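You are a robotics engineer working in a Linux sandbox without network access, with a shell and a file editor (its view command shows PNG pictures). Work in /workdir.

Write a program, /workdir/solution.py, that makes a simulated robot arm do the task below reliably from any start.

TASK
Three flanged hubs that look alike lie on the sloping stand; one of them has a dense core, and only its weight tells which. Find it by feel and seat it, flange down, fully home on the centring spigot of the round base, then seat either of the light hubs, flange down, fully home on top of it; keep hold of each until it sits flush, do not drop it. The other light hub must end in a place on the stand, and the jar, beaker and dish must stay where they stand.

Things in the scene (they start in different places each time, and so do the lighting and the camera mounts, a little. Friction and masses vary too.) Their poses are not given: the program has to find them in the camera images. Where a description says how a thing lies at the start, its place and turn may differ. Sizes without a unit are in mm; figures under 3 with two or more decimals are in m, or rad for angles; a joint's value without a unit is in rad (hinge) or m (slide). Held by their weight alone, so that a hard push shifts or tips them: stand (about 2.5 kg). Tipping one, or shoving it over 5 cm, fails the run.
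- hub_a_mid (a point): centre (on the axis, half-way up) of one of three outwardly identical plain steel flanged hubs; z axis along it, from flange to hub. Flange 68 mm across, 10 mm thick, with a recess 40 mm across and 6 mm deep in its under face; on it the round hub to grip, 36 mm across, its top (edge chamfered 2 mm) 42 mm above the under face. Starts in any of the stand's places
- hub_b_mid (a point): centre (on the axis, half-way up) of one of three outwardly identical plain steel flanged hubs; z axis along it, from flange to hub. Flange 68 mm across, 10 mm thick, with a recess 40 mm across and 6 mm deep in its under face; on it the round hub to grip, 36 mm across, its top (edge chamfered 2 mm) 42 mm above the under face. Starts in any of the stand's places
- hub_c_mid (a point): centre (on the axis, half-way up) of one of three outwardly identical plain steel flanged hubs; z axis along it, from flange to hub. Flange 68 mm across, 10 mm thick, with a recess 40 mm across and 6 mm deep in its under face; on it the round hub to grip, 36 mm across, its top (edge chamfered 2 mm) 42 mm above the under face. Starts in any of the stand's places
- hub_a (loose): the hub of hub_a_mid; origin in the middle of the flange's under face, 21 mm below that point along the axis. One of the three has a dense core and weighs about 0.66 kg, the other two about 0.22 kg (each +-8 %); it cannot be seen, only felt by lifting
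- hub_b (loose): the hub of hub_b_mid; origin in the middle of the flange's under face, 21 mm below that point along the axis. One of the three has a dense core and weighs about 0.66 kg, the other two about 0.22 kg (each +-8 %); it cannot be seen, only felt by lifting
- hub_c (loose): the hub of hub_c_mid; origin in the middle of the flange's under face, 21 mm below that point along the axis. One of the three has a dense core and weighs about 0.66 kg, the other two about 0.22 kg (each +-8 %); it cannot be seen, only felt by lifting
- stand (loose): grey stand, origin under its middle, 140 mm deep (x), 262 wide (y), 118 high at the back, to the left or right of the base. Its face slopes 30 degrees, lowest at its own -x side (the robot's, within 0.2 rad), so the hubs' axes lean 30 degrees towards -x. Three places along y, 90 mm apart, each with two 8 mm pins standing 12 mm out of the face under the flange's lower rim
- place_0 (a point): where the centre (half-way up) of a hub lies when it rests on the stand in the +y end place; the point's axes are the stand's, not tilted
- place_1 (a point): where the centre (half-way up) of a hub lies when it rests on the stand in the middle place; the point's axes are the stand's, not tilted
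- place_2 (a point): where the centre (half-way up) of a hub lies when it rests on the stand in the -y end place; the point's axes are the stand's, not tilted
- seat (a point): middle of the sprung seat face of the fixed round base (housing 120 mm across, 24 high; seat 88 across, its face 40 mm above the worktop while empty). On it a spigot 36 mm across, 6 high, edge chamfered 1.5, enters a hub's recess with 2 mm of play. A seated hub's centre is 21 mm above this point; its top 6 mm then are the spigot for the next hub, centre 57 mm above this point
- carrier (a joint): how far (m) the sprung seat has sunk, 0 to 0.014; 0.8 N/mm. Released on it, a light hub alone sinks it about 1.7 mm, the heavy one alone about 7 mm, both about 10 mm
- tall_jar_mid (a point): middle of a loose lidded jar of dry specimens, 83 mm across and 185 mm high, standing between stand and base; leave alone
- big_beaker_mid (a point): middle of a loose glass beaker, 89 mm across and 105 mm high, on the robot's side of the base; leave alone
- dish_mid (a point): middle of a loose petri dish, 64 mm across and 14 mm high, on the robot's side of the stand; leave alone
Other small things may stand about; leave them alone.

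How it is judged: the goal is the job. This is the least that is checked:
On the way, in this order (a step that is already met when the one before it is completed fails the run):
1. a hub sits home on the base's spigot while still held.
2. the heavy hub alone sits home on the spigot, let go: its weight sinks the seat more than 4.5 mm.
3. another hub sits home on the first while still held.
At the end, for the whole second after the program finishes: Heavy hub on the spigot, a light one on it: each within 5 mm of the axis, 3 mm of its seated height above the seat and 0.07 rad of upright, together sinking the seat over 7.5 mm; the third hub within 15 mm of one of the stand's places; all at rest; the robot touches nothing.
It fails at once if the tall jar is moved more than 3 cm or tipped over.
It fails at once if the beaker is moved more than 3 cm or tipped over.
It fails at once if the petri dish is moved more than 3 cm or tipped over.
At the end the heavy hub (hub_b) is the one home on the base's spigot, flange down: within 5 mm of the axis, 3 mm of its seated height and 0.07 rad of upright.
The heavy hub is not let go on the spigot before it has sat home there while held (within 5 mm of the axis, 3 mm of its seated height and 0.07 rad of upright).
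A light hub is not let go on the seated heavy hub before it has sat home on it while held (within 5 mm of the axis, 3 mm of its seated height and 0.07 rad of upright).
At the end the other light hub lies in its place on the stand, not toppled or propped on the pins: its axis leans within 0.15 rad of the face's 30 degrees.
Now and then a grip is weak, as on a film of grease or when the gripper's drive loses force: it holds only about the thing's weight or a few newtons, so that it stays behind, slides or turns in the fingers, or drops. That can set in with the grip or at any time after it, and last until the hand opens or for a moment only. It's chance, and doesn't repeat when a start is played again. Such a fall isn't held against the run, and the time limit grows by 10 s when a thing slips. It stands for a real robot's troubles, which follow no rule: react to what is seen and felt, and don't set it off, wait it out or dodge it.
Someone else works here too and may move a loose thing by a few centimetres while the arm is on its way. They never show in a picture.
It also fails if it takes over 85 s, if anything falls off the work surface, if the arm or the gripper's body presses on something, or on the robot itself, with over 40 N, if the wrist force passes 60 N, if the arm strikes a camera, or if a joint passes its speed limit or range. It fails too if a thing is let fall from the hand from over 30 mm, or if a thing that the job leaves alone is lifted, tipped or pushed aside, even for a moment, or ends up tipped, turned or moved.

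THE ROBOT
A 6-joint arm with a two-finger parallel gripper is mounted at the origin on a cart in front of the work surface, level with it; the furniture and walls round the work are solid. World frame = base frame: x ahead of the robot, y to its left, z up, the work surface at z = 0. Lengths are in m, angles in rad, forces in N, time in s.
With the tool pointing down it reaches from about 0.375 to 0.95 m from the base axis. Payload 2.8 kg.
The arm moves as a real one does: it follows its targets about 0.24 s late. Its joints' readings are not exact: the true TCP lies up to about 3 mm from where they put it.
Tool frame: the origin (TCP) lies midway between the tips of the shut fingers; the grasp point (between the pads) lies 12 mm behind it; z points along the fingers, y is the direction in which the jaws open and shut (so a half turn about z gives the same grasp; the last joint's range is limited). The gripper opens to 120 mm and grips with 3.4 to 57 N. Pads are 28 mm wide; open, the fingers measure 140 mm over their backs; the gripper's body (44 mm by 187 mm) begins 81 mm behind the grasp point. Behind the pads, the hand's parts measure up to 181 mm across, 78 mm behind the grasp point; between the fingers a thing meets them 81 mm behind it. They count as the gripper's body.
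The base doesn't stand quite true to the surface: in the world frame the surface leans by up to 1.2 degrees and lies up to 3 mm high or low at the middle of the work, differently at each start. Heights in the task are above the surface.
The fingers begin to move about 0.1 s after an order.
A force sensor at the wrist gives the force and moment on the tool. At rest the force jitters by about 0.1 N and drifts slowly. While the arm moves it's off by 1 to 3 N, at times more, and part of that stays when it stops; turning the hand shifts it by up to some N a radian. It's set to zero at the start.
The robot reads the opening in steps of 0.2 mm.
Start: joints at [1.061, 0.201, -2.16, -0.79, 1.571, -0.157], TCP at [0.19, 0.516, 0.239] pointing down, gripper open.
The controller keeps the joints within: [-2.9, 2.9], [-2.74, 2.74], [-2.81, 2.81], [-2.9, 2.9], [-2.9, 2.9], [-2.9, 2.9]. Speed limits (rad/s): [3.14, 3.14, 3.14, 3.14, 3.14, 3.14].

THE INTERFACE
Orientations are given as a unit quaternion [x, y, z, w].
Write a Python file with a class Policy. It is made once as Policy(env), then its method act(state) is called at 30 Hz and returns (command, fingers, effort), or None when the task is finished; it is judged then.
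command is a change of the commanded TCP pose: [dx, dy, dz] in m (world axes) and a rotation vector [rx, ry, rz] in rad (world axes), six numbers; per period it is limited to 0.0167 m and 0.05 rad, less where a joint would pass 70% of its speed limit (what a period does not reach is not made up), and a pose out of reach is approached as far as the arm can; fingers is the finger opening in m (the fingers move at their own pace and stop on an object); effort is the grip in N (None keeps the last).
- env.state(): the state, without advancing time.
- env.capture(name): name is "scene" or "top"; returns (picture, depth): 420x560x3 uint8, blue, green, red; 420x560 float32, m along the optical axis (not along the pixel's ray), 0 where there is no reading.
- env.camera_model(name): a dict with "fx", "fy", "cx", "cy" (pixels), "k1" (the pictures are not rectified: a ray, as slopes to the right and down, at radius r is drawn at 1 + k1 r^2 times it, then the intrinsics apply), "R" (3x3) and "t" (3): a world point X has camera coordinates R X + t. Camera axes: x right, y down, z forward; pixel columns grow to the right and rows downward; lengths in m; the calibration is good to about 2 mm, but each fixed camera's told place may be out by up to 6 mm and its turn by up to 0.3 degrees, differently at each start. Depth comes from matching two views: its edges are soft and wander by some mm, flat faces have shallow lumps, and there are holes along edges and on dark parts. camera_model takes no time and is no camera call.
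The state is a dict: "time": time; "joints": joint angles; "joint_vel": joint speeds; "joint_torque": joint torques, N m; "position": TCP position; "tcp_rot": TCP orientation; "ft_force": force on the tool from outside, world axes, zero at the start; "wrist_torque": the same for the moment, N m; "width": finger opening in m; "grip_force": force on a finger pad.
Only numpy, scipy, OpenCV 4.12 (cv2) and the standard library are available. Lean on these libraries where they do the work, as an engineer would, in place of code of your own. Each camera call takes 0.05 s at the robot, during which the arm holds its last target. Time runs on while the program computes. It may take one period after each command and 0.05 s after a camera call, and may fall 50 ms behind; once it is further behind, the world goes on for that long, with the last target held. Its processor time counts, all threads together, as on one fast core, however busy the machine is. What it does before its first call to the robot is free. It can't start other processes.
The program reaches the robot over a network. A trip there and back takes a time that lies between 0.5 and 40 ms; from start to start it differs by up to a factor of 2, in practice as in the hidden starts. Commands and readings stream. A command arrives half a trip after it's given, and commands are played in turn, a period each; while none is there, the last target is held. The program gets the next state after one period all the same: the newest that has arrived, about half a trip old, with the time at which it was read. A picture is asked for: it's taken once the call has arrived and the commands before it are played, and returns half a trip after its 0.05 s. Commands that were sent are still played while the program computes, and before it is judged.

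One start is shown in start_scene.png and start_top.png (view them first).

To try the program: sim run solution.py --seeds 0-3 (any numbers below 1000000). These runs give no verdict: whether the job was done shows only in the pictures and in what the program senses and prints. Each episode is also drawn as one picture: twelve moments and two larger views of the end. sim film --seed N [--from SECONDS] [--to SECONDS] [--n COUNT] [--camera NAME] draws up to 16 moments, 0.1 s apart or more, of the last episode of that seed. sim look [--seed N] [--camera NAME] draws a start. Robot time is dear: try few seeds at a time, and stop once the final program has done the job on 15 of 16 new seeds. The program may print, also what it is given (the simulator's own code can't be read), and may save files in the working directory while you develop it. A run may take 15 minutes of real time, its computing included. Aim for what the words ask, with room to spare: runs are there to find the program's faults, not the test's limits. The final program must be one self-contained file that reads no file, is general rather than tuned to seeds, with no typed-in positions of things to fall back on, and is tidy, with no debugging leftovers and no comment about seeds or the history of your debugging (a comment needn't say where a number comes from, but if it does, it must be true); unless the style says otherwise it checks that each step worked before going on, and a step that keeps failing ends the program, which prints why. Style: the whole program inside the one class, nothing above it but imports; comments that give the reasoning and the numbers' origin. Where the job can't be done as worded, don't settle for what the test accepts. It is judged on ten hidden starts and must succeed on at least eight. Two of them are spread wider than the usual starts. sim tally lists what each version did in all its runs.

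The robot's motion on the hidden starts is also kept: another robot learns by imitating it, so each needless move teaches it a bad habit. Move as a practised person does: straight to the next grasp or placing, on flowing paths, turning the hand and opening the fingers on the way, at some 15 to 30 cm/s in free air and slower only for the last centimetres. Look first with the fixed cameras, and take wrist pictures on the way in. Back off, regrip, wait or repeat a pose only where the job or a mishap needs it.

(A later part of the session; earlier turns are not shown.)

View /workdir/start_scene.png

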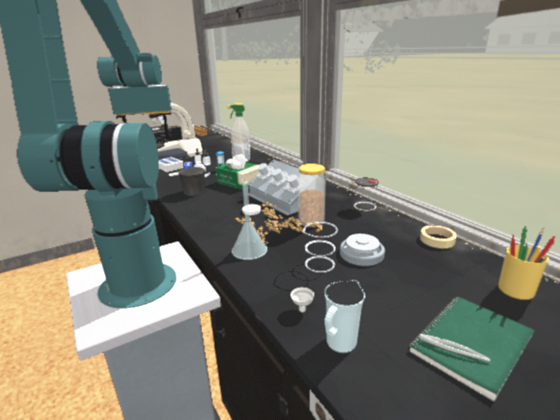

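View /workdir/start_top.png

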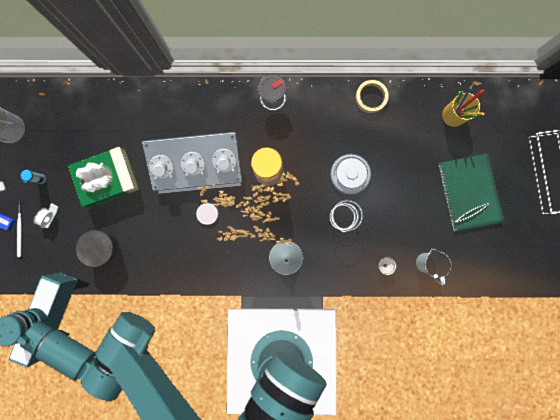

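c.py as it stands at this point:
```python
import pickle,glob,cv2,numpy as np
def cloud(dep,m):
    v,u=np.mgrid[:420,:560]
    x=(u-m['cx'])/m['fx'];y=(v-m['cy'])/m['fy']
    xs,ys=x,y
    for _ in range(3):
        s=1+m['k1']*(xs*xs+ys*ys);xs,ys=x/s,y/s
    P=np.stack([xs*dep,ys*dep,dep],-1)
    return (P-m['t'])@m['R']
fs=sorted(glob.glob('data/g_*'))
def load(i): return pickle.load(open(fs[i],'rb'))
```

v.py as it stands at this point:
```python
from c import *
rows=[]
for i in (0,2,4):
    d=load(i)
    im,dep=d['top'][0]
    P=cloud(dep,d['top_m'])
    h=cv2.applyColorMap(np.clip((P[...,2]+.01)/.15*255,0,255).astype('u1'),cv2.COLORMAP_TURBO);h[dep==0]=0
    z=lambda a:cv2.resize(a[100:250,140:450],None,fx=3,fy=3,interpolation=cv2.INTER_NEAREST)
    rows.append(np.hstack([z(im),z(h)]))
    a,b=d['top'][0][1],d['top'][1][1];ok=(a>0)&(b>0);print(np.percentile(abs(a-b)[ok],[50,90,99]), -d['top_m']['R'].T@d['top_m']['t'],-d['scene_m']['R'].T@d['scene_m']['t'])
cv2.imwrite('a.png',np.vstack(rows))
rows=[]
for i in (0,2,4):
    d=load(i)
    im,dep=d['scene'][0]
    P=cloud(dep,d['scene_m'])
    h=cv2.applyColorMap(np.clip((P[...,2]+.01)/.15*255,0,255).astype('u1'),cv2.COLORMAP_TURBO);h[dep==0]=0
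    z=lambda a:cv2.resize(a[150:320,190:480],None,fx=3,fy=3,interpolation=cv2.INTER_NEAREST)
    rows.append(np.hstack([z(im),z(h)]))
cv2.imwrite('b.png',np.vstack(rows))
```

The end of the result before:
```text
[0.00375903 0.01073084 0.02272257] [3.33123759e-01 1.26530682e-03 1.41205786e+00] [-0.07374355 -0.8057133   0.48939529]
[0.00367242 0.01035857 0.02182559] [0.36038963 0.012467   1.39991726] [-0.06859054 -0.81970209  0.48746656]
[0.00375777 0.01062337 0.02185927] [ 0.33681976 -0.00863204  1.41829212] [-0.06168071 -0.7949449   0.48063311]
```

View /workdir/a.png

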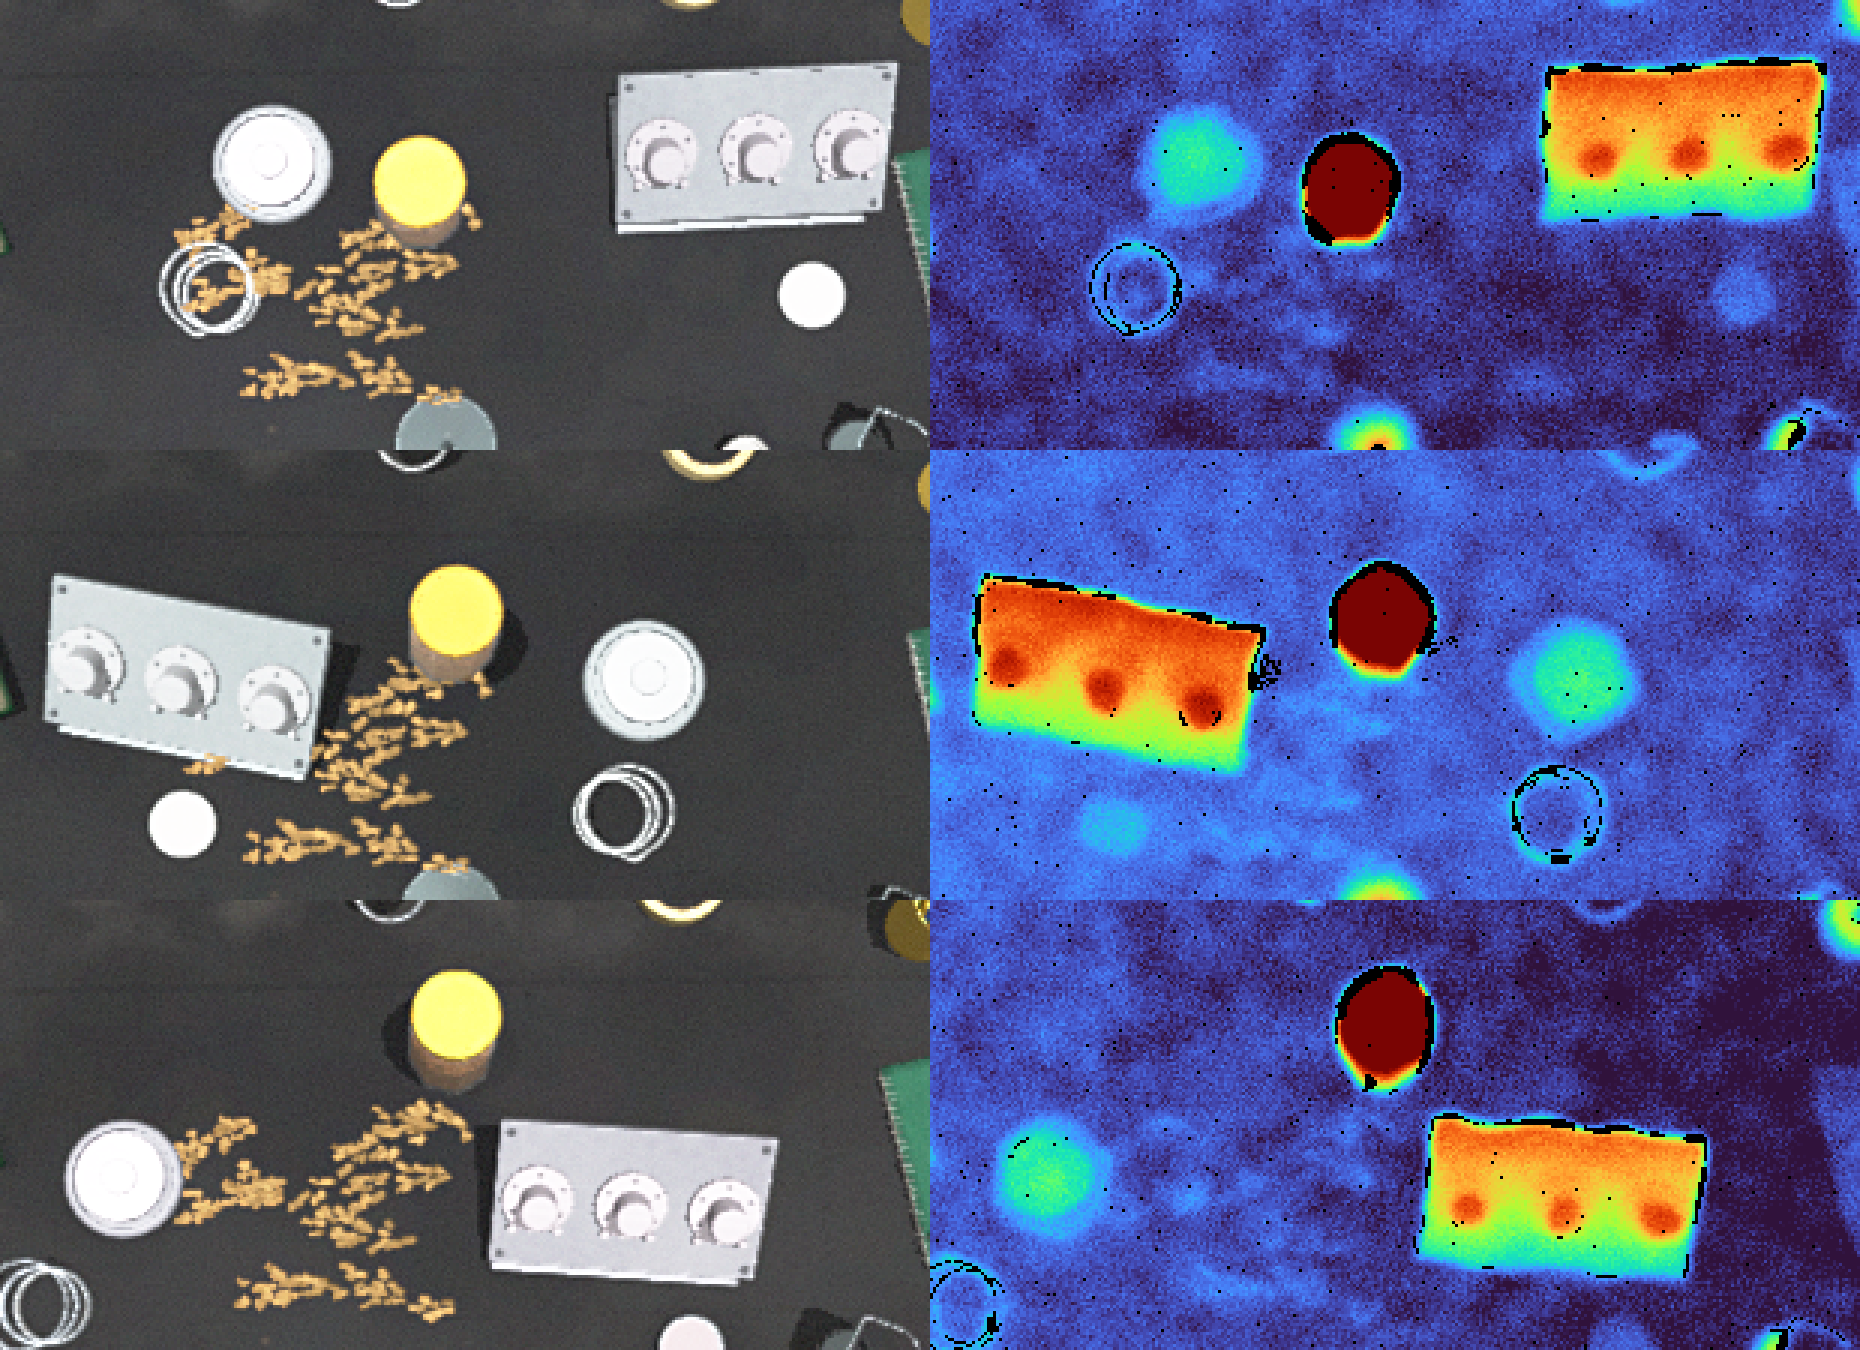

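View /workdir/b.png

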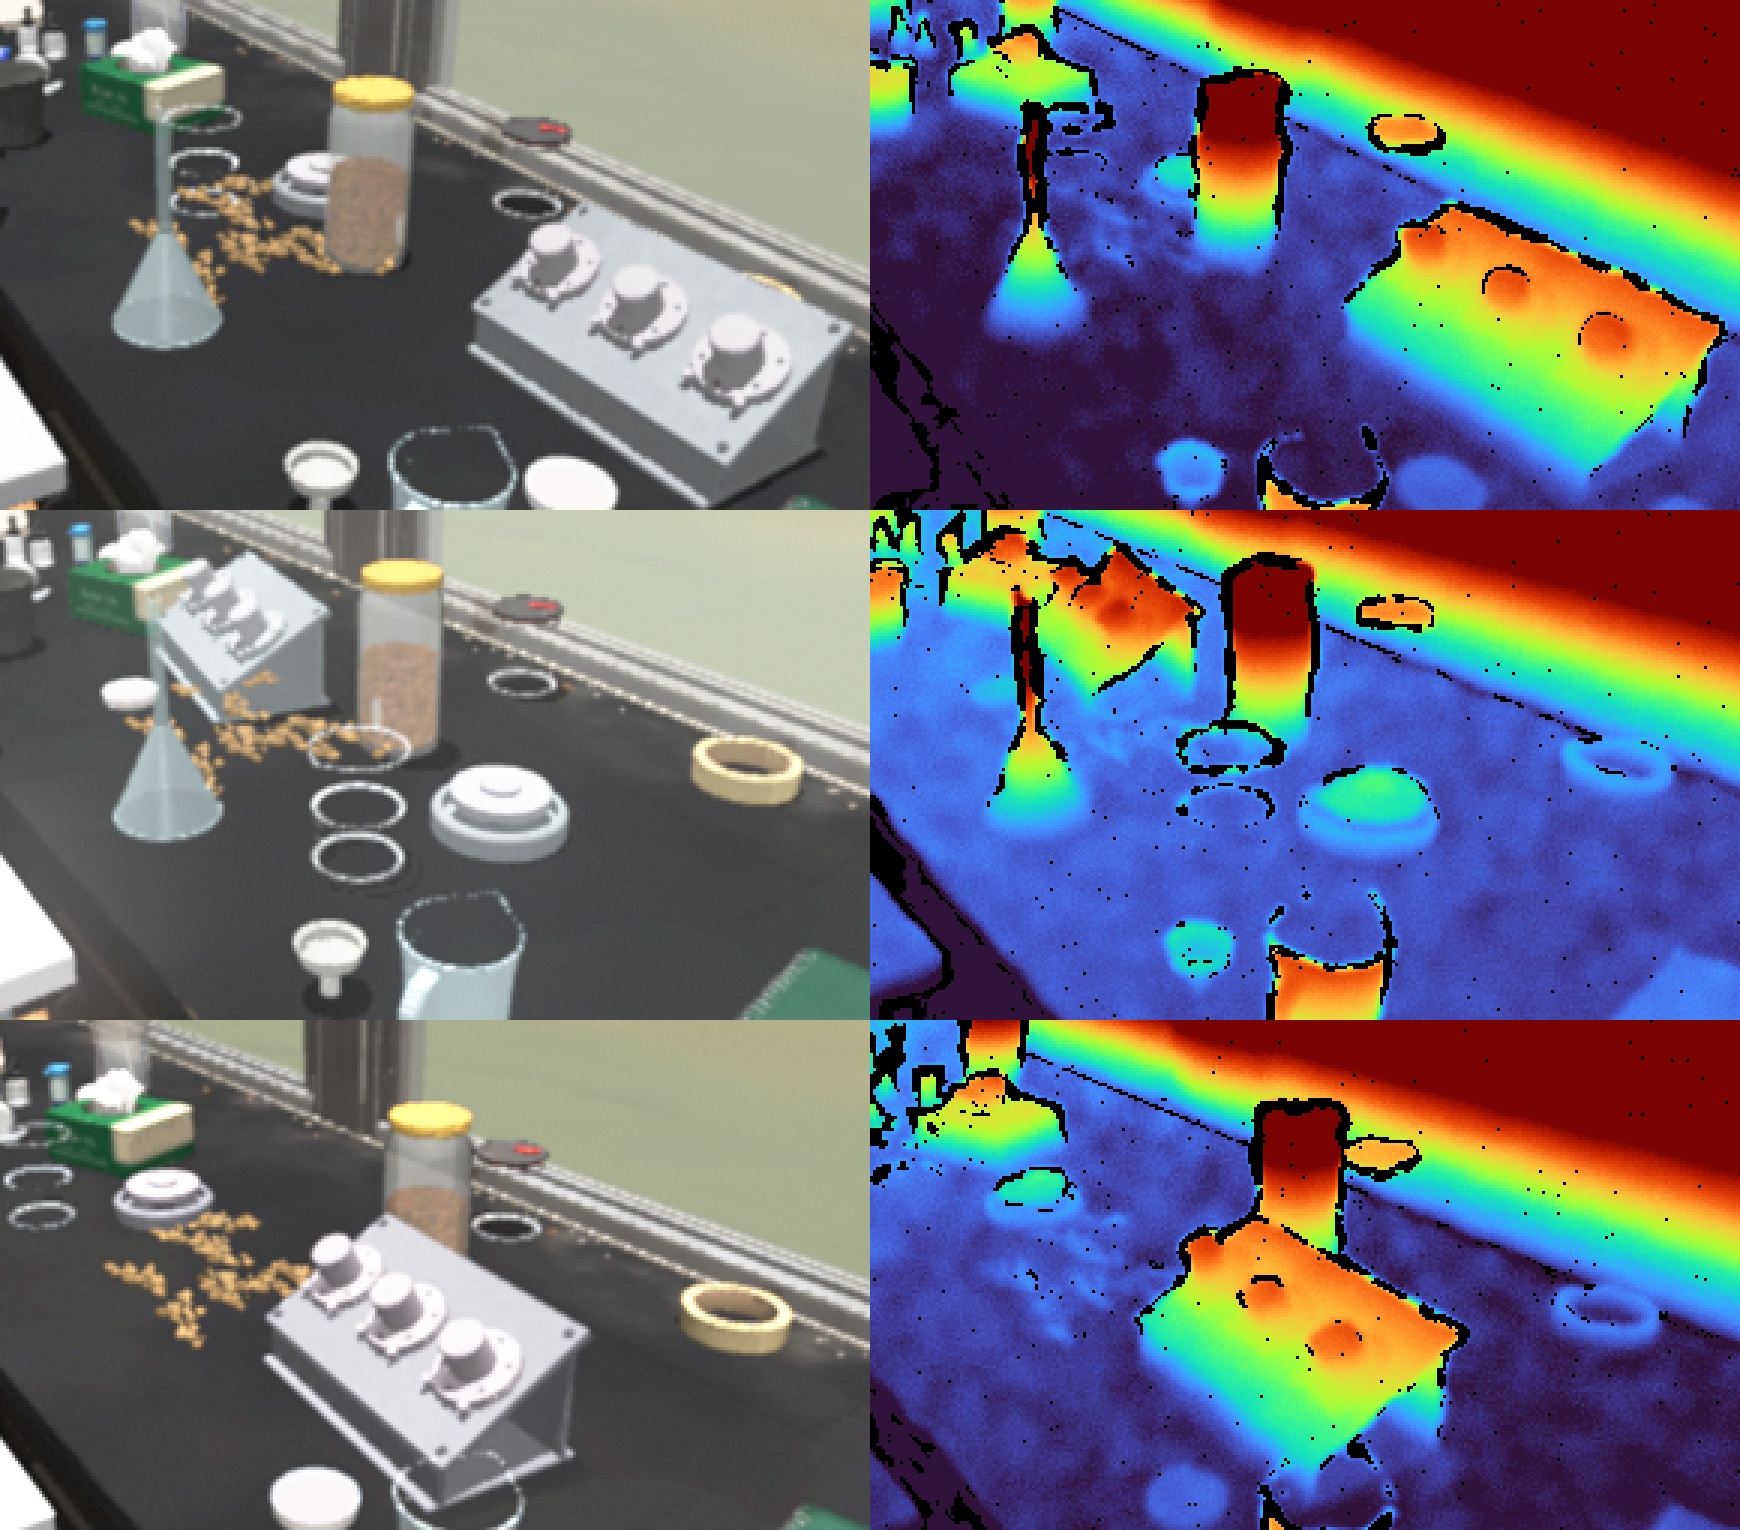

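```bash
cd /workdir; cat > v.py <<'E'
from c import *
d=load(0);e=load(4)
av=lambda d,n:np.mean([x[0] for x in d[n]],0).astype('u1')
z=lambda a,y,x:cv2.resize(a[y:y+100,x:x+140],None,fx=6.5,fy=6.5,interpolation=cv2.INTER_CUBIC)
cv2.imwrite('a.png',np.vstack([np.hstack([z(av(d,'top'),100,320),z(av(d,'scene'),215,340)]),np.hstack([z(av(e,'top'),150,130),z(av(load(2),'scene'),200,290)])]))
E
python3 v.py
```

View /workdir/a.png

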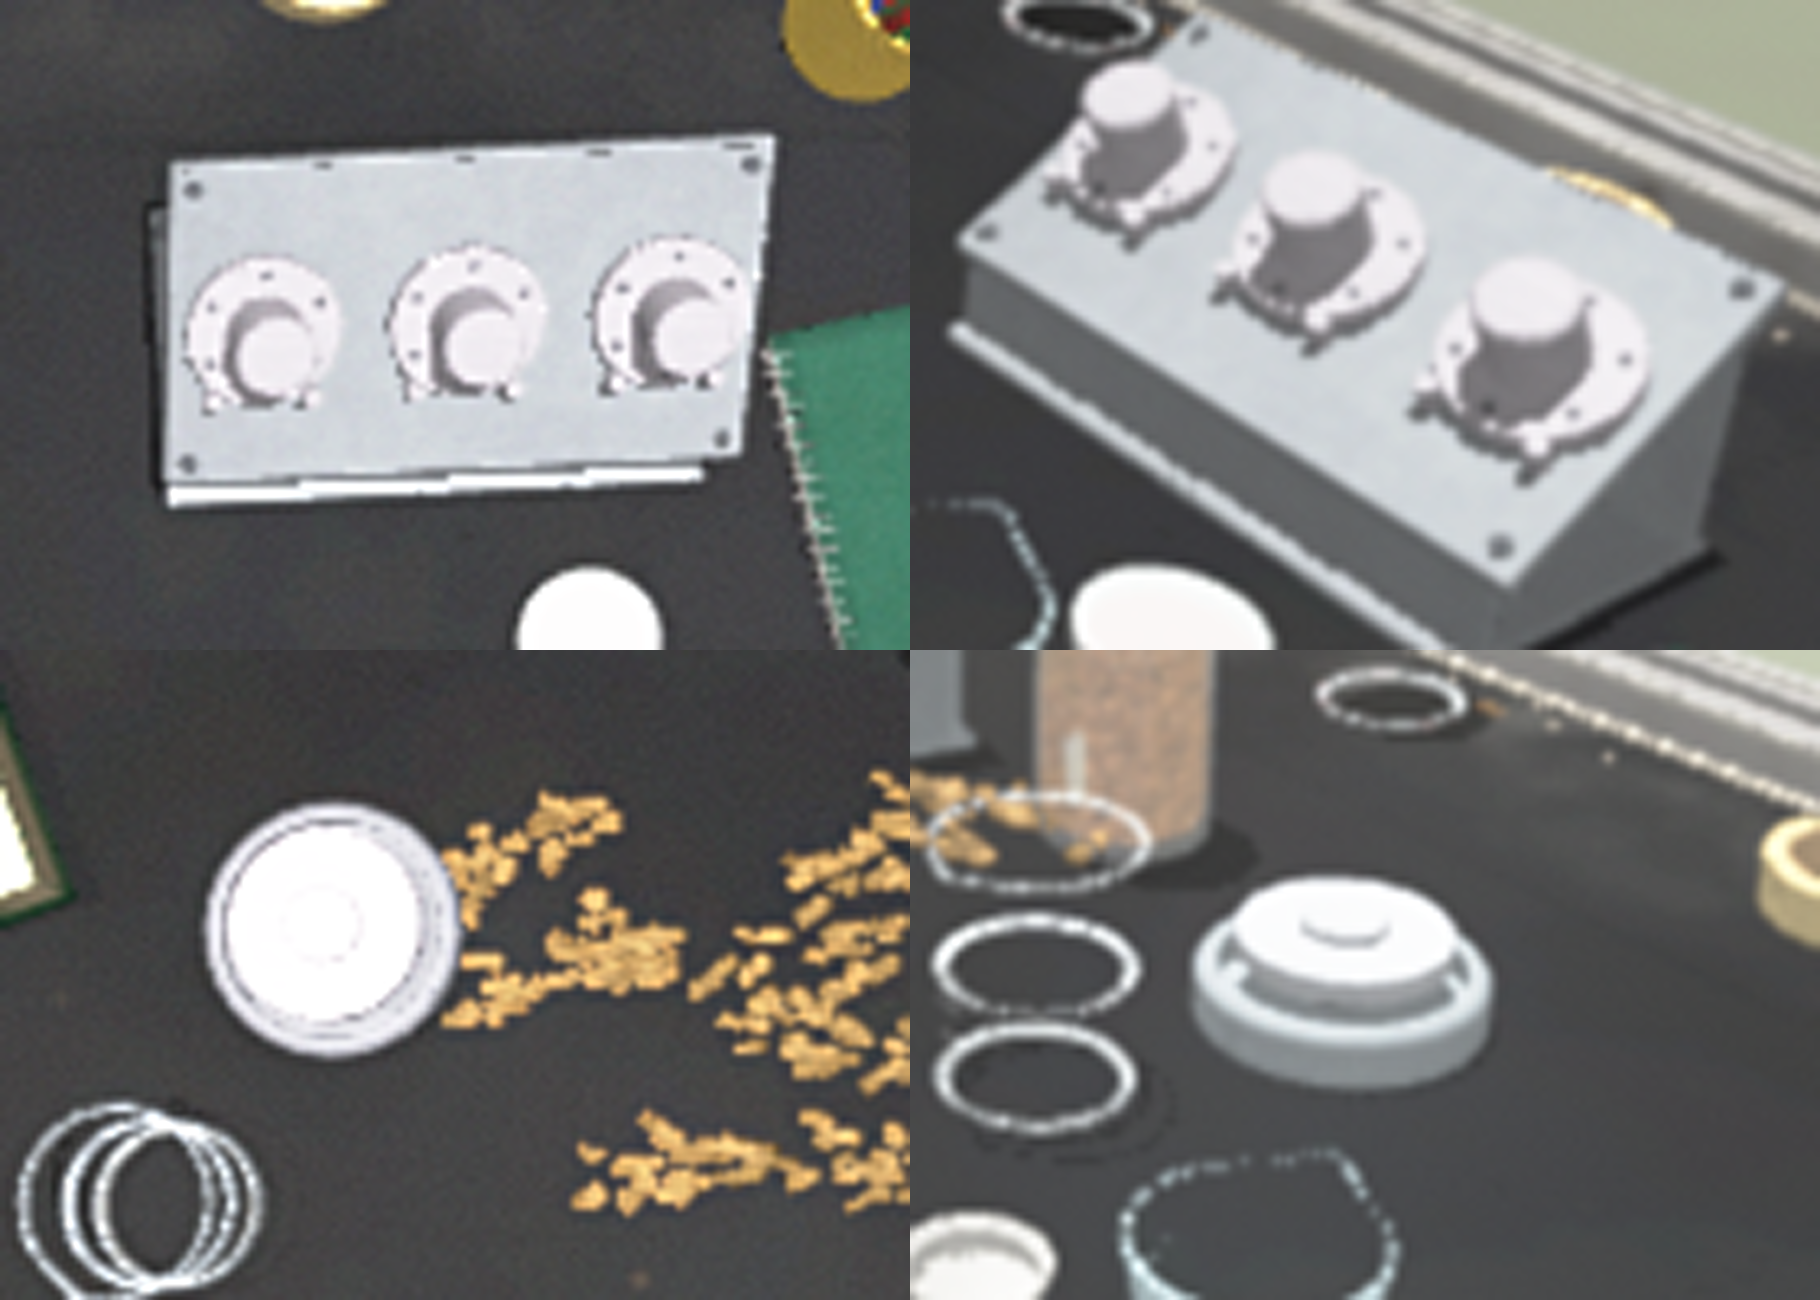

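```bash
cd /workdir; cat >> c.py <<'E'
from scipy.optimize import least_squares
from scipy import ndimage as ndi
from scipy.spatial.transform import Rotation as Rot
def proj(X,m):
    C=X@m['R'].T+m['t'];s=C[...,:2]/C[...,2:]
    s=s*(1+m['k1']*(s*s).sum(-1,keepdims=True))
    return s*[m['fx'],m['fy']]+[m['cx'],m['cy']]
def plane(P,tols=(.02,.01,.006,.005),c=np.zeros(3)):
    A=np.c_[P[:,:2],np.ones(len(P))]
    for t in tols:
        k=abs(A@c-P[:,2])<t
        c=np.linalg.lstsq(A[k],P[k,2],rcond=None)[0]
    return c
def table(P,dep):
    k=(dep>0)&(P[...,0]>.3)&(P[...,0]<.8)&(abs(P[...,1])<.6)&(abs(P[...,2])<.04)
    return plane(P[k])
def edges(g,p,n,w):
    s=np.arange(-w,w+.01,.5)
    q=p[:,None]+n[:,None]*s[None,:,None]
    v=ndi.map_coordinates(g,[q[...,1],q[...,0]],order=1)
    d=v[:,:-2]-v[:,2:]
    d=ndi.gaussian_filter1d(d,1,axis=1)
    i=d[:,1:-1].argmax(1)+1;r=np.arange(len(p))
    a,b,c=d[r,i-1],d[r,i],d[r,i+1]
    o=np.clip((a-c)/(2*(a-2*b+c)-1e-9),-1,1)
    return s[i+1]+o*.5,b
E
cat > v.py <<'E'
from c import *
np.set_printoptions(precision=4,suppress=True,linewidth=150)
for i in range(6):
    d=load(i);print('--',i)
    for n in('scene','top'):
        m=d[n+'_m'];D=np.array([x[1] for x in d[n]]);dep=D.mean(0)*(D>0).all(0)
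        P=cloud(dep,m);c=table(P,dep);print(n,c[:2],c@[.6,0,1])
    h=P[...,2]-P[...,:2]@c[:2]-c[2]
    k=(dep>0)&(h>.035)&(h<.14)&(P[...,0]>.35)&(P[...,0]<.85)&(abs(P[...,1])<.5)
    lab,N=ndi.label(k);j=np.argmax(np.bincount(lab[k]));Q=P[lab==j]
    (cx,cy),(a,b),ang=cv2.minAreaRect(Q[:,:2].astype('f4'));yaw=(np.radians(ang)+np.pi/4)%(np.pi/2)-np.pi/4
    nz=np.r_[-c[:2],1];nz/=np.linalg.norm(nz)
    def frame(x):
        ex=np.array([np.cos(x[2]),np.sin(x[2]),0]);ex-=nz*(ex@nz);ex/=np.linalg.norm(ex);ey=np.cross(nz,ex)
        F=np.c_[ex,ey,nz]@Rot.from_euler('y',-30,degrees=True).as_matrix()
        return F,np.r_[x[:2],c@[x[0],x[1],1]]+nz*x[3]
    def model(x):
        F,o=frame(x);L,W=x[4]/2,x[5]/2;t=np.linspace(-.95,.95,30);z=0*t
        p=np.r_[np.c_[z+L,t*W,z],np.c_[z-L,t*W,z],np.c_[t*L,z+W,z],np.c_[t*L,z-W,z]]
        n=np.repeat([[1,0,0],[-1,0,0],[0,1,0],[0,-1,0]],30,0);tt=np.cross([0,0,1],n)
        return p@F.T+o,tt@F.T
    g=np.mean([x[0][...,0] for x in d['top']],0)
    x=np.array([cx,cy,yaw,.083,.14,.262])
    for w in(4,2,2,2):
        p,t=model(x);u=proj(p,m);tt=proj(p+t*.001,m)-u;n=np.c_[-tt[:,1],tt[:,0]];n/=np.linalg.norm(n,axis=1)[:,None]
        o,b=edges(g,u,n,w);e=u+n*o[:,None]
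        r=least_squares(lambda x:np.r_[((proj(model(x)[0],m)-e)*n).sum(1),(x[3]-.083)*1e4],x,loss='soft_l1',f_scale=.3);x=r.x
    F,o=frame(x);L=(P-o)@F
    k=(dep>0)&(L[...,0]>.035)&(L[...,0]<.055)&(abs(L[...,1])<.115)&(abs(L[...,2])<.02)
    print(x,np.std(r.fun),'face n',np.median(L[k][:,2]))
    # rectify on flange plane and hub top plane
    out=[]
    for z in(.010,.042):
        a,b=np.mgrid[.08:-.08:-.0005,.14:-.14:-.0005]
        u=proj(np.stack([a,b,a*0+z],-1)@F.T+o,m).astype('f4')
        out.append(cv2.remap(np.mean([x[0] for x in d['top']],0).astype('f4'),u[...,0],u[...,1],cv2.INTER_CUBIC))
    S=np.hstack(out) if i==0 else S+np.hstack(out)
S=(S/6).clip(0,255).astype('u1')
cv2.imwrite('a.png',cv2.resize(S,None,fx=1.6,fy=1.6))
g=S[...,2].astype(float)
for cx in (100,280,460):
  for off,r in((0,68),(560,34)):
    def f(x):
        t=np.linspace(0,2*np.pi,60);c=lambda r:ndi.map_coordinates(g,[x[1]+r*np.sin(t),x[0]+off+r*np.cos(t)],order=1)
        return -(c(r-4)-c(r+4)).mean()
    from scipy.optimize import minimize
    x=minimize(f,[cx,170],method='Nelder-Mead').x;print(off,.14-x[0]*.0005,.08-x[1]*.0005)
E
python3 v.py
```

View /workdir/a.png

```text
-- 0
scene [0.0233 0.0035] -0.0012001416782365226
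top [0.0172 0.0015] -7.63118087811765e-05
[ 0.5964 -0.3159  0.0327  0.083   0.137   0.2625] 0.46152977876463613 face n 0.0010619449916980913
-- 1
scene [-0.0138  0.0024] -0.0002656206625146814
top [-0.0181  0.0025] -0.004736240326451413
[ 0.627  -0.2127  0.1781  0.083   0.1503  0.2613] 0.27432771530585676 face n -0.0021726501279891075
-- 2
scene [-0.0047  0.0161] 0.0077742935900895135
top [-0.0035  0.0116] 0.006325628047326774
[ 0.5394  0.2439 -0.1986  0.083   0.1369  0.2624] 0.5103582993943311 face n 0.0004462549885920674
-- 3
scene [0.0054 0.0192] 0.004913157870482118
top [0.0044 0.0155] 0.007926595365634751
[ 0.6353  0.2151 -0.1632  0.083   0.1485  0.2614] 0.14146913197797614 face n -0.003815932796186301
-- 4
scene [-0.0025  0.0153] -0.0021116727587724604
top [-0.0031  0.017 ] -0.0018610349788238997
[ 0.4534 -0.1976 -0.0895  0.083   0.1378  0.2611] 0.5010052337734084 face n 0.0006443981305209015
-- 5
scene [-0.0143 -0.0035] 0.0031936121337451315
top [-0.0161 -0.0037] -0.009463773887453116
[ 0.5768  0.1731 -0.1721  0.083   0.1335  0.2636] 0.49471063457098896 face n 0.0032721486200056817
0 0.08999999858288216 -0.008599207132039308
560 0.0900284433737994 -0.0071709937450817884
0 -0.00011926907885764781 -0.008028532189054596
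560 -0.000195378228605686 -0.007457160754073891
0 -0.09037245439256911 -0.007814315294210547
560 -0.08983894914053489 -0.007284033255886113
```

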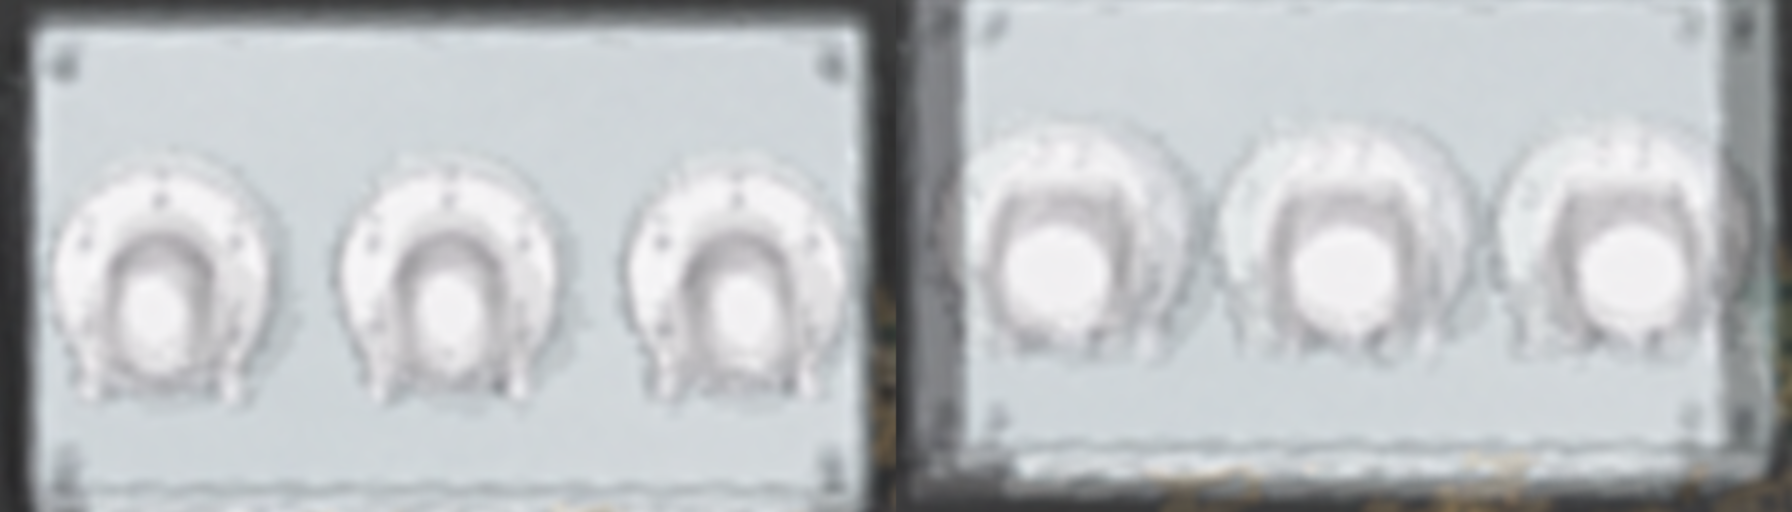

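```bash
cd /workdir; (sed '/^fs=/d;/^def load/d' c.py; cat <<'E'
import time
class Policy:
    def __init__(s,env):
        s.env=env;s.log=[];s.pics=[];s.g=s.main();s.w=.12;s.f=40;s.tag='start'
    def act(s,st):
        s.st=st
        try: c=next(s.g)
        except StopIteration:
            pickle.dump(dict(log=s.log,pics=s.pics,m=s.m,info=s.info),open('/workdir/data/e_%d.pkl'%int(time.time()*1000),'wb'));return None
        s.log.append(dict(st,p=s.p.copy(),q=s.R.as_quat(),w=s.w,tag=s.tag))
        return c,s.w,s.f
    def snap(s):
        s.pics.append((s.tag,s.st,s.env.capture('top'),s.env.capture('scene')))
    def go(s,p,R,T,wait=.6):
        p0,R0=s.p.copy(),s.R;rv=(R*R0.inv()).as_rotvec();n=int(T*30)
        for i in range(1,n+1):
            u=i/n;u=u**3*(10-15*u+6*u*u)
            pn=p0+(p-p0)*u;Rn=Rot.from_rotvec(rv*u)*R0
            c=np.r_[pn-s.p,(Rn*s.R.inv()).as_rotvec()];s.p,s.R=pn,Rn
            yield c
        for i in range(int(wait*30)): yield np.zeros(6)
    def main(s):
        s.m={n:s.env.camera_model(n) for n in('top','scene')};m=s.m['top']
        s.p=np.array([.19,.516,.239]);s.R=Rot.from_quat([0.8202,0.5721,0,0])
        s.snap();im,dep=s.pics[0][2]
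        P=cloud(dep,m);c=table(P,dep)
        h=P[...,2]-P[...,:2]@c[:2]-c[2]
        k=(dep>0)&(h>.035)&(h<.14)&(P[...,0]>.35)&(P[...,0]<.85)&(abs(P[...,1])<.5)
        lab,N=ndi.label(k);j=np.argmax(np.bincount(lab[k]));Q=P[lab==j]
        (cx,cy),(a,b),ang=cv2.minAreaRect(Q[:,:2].astype('f4'));yaw=(np.radians(ang)+np.pi/4)%(np.pi/2)-np.pi/4
        nz=np.r_[-c[:2],1];nz/=np.linalg.norm(nz)
        def frame(x):
            ex=np.array([np.cos(x[2]),np.sin(x[2]),0]);ex-=nz*(ex@nz);ex/=np.linalg.norm(ex);ey=np.cross(nz,ex)
            F0=np.c_[ex,ey,nz];F=F0@Rot.from_euler('y',-30,degrees=True).as_matrix()
            return F,np.r_[x[:2],c@[x[0],x[1],1]]+nz*.083,F0
        def model(x):
            F,o,_=frame(x);L,W=.07,.131;t=np.linspace(-.95,.95,30);z=0*t
            p=np.r_[np.c_[z+L,t*W,z],np.c_[t*L,z+W,z],np.c_[t*L,z-W,z]]
            n=np.repeat([[1,0,0],[0,1,0],[0,-1,0]],30,0);tt=np.cross([0,0,1],n)
            return p@F.T+o,tt@F.T
        g=im[...,0].astype(float);x=np.array([cx,cy,yaw])
        for w in(4,2,2):
            p,t=model(x);u=proj(p,m);tt=proj(p+t*.001,m)-u;n=np.c_[-tt[:,1],tt[:,0]];n/=np.linalg.norm(n,axis=1)[:,None]
            o,b=edges(g,u,n,w);e=u+n*o[:,None]
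            x=least_squares(lambda x:((proj(model(x)[0],m)-e)*n).sum(1),x,loss='soft_l1',f_scale=.3).x
        F,o,F0=frame(x)
        k=(dep>0)&(h>.03)&(h<.055)&(g>150)&(P[...,0]>.35)&(P[...,0]<.85)&(abs(P[...,1])<.4)&(P[...,1]*cy<0)&(abs(P[...,1])>.08)
        lab,N=ndi.label(k);j=np.argmax(np.bincount(lab[k]));B=P[lab==j].mean(0);B[2]=c@[B[0],B[1],1]+.04
        s.info=(x,B,F,o,c);print(x,B,c)
        tool=lambda F:Rot.from_matrix(np.c_[F[:,1],F[:,0],-F[:,2]])
        H=o+F@[-.005,0,0];N=F[:,2];Rg=tool(F)
        s.tag='up';yield from s.go(np.array([.3,.42,.32]),s.R,1.5);s.snap()
        s.tag='hover';s.w=.07;yield from s.go(H+N*.2,Rg,3);s.snap()
        s.tag='pre';yield from s.go(H+N*.07,Rg,1.2);s.snap()
        s.tag='in';yield from s.go(H+N*.016,Rg,1.2);s.snap()
        s.tag='close'
        for i in range(30):
            s.w=.07-i*.0015;yield np.zeros(6)
        s.w=0
        yield from s.go(s.p,Rg,.5)
        s.tag='lift';yield from s.go(H+N*.036,Rg,.7,.8);s.snap()
        s.tag='lift2';yield from s.go(H+N*.10,Rg,.8);s.snap()
        Ru=tool(F0)
        s.tag='lift3';yield from s.go(np.r_[H[:2]-[.06,0],.26],Ru,1.2);s.snap()
        s.tag='over';yield from s.go(np.r_[B[:2],.26],Ru,2.2);s.snap()
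        s.tag='low';yield from s.go(B+[0,0,.10],Ru,1.2);s.snap()
        s.tag='low2';yield from s.go(B+[0,0,.04],Ru,1.);s.snap()
        s.tag='press';yield from s.go(B+[0,0,.010],Ru,2);s.snap()
        p=s.p.copy()
        for d in([1,0],[-1,0],[0,0],[0,1],[0,-1],[0,0]):
            s.tag='slide%s'%d;yield from s.go(p+np.r_[d,0]*.004,Ru,.6,.4)
        s.tag='open';s.w=.07;yield from s.go(s.p,Ru,.3);s.snap()
        s.tag='away';yield from s.go(s.p+[0,0,.2],Ru,1.5);s.snap()
E
) > exp.py; sim run exp.py --seeds 1; sim run exp.py --seeds 2; ls pics data
```

```text
seed 1: ran (37.6 s, 0.12 s of it while the program computed)
  peaks (forces smoothed over 0.04 s; joint_speed as a share of its limit): {'wrist_N': 12.89, 'joint_speed': 0.48}
  printed:
    [ 0.63197146 -0.21231322  0.17916403] [0.63647635 0.29234144 0.03549257] [-0.01808225  0.00232911  0.0063206 ]
seed 1 drawn, picture: /workdir/pics/film_7_1.png
1 run
seed 2: ran (37.78 s)
  peaks (forces smoothed over 0.04 s; joint_speed as a share of its limit): {'wrist_N': 16.01, 'joint_speed': 0.53}
  printed:
    [ 0.63952036  0.21477117 -0.16349648] [ 0.64889785 -0.24075314  0.04479237] [0.00461147 0.01501855 0.00541576]
seed 2 drawn, picture: /workdir/pics/film_8_2.png
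1 run
data:
e_1799222749785.pkl
e_1799222924303.pkl
g_1799222409070.pkl
g_1799222409319.pkl
g_1799222409591.pkl
g_1799222409664.pkl
g_1799222428875.pkl
g_1799222430290.pkl

pics:
film_7_1.png
film_8_2.png
```

```bash
cd /workdir; cat > v.py <<'E'
from c import *
np.set_printoptions(precision=2,suppress=True,linewidth=200)
for f,o in zip(sorted(glob.glob('data/e_*')),'ab'):
    d=pickle.load(open(f,'rb'))
    T=[]
    for tag,st,top,sc in d['pics']:
        if tag in('up','lift2','open','away','in'):continue
        r=[]
        for (im,dep),m in((top,d['m']['top']),(sc,d['m']['scene'])):
            u=proj(st['position']+[0,0,.05],m);a=cv2.getRectSubPix(im,(150,150),tuple(np.round(u)+.5));a=cv2.resize(a,None,fx=2.2,fy=2.2,interpolation=cv2.INTER_CUBIC)
            cv2.putText(a,tag,(5,15),0,.6,(0,0,255),2);r.append(a)
        T.append(np.vstack(r))
    cv2.imwrite(o+'.png',np.vstack([np.hstack(T[:5]),np.hstack(T[5:10])]))
    L=d['log']
    for i,l in enumerate(L):
        last=i==len(L)-1 or L[i+1]['tag']!=l['tag']
        if last or i<2 or (l['tag'] in('close','lift','press') and i%4==0):
            print('%5.2f %-12s'%(l['time'],l['tag']),l['p']*1e3,(l['position']-l['p'])*1e3,(Rot.from_quat(l['tcp_rot'])*Rot.from_quat(l['q']).inv()).as_rotvec()*1e3,'F',l['ft_force'],'T',l['wrist_torque'],'%.1f %.1f %.1f'%(l['w']*1e3,l['width']*1e3,l['grip_force']))
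E
python3 v.py
```

View /workdir/a.png

View /workdir/b.png

```text
Traceback (most recent call last):
  File "/workdir/v.py", line 13, in <module>
    cv2.imwrite(o+'.png',np.vstack([np.hstack(T[:5]),np.hstack(T[5:10])]))
                         ~~~~~~~~~^^^^^^^^^^^^^^^^^^^^^^^^^^^^^^^^^^^^^^^
ValueError: all the input array dimensions except for the concatenation axis must match exactly, but along dimension 1, the array at index 0 has size 1650 and the array at index 1 has size 1320
```

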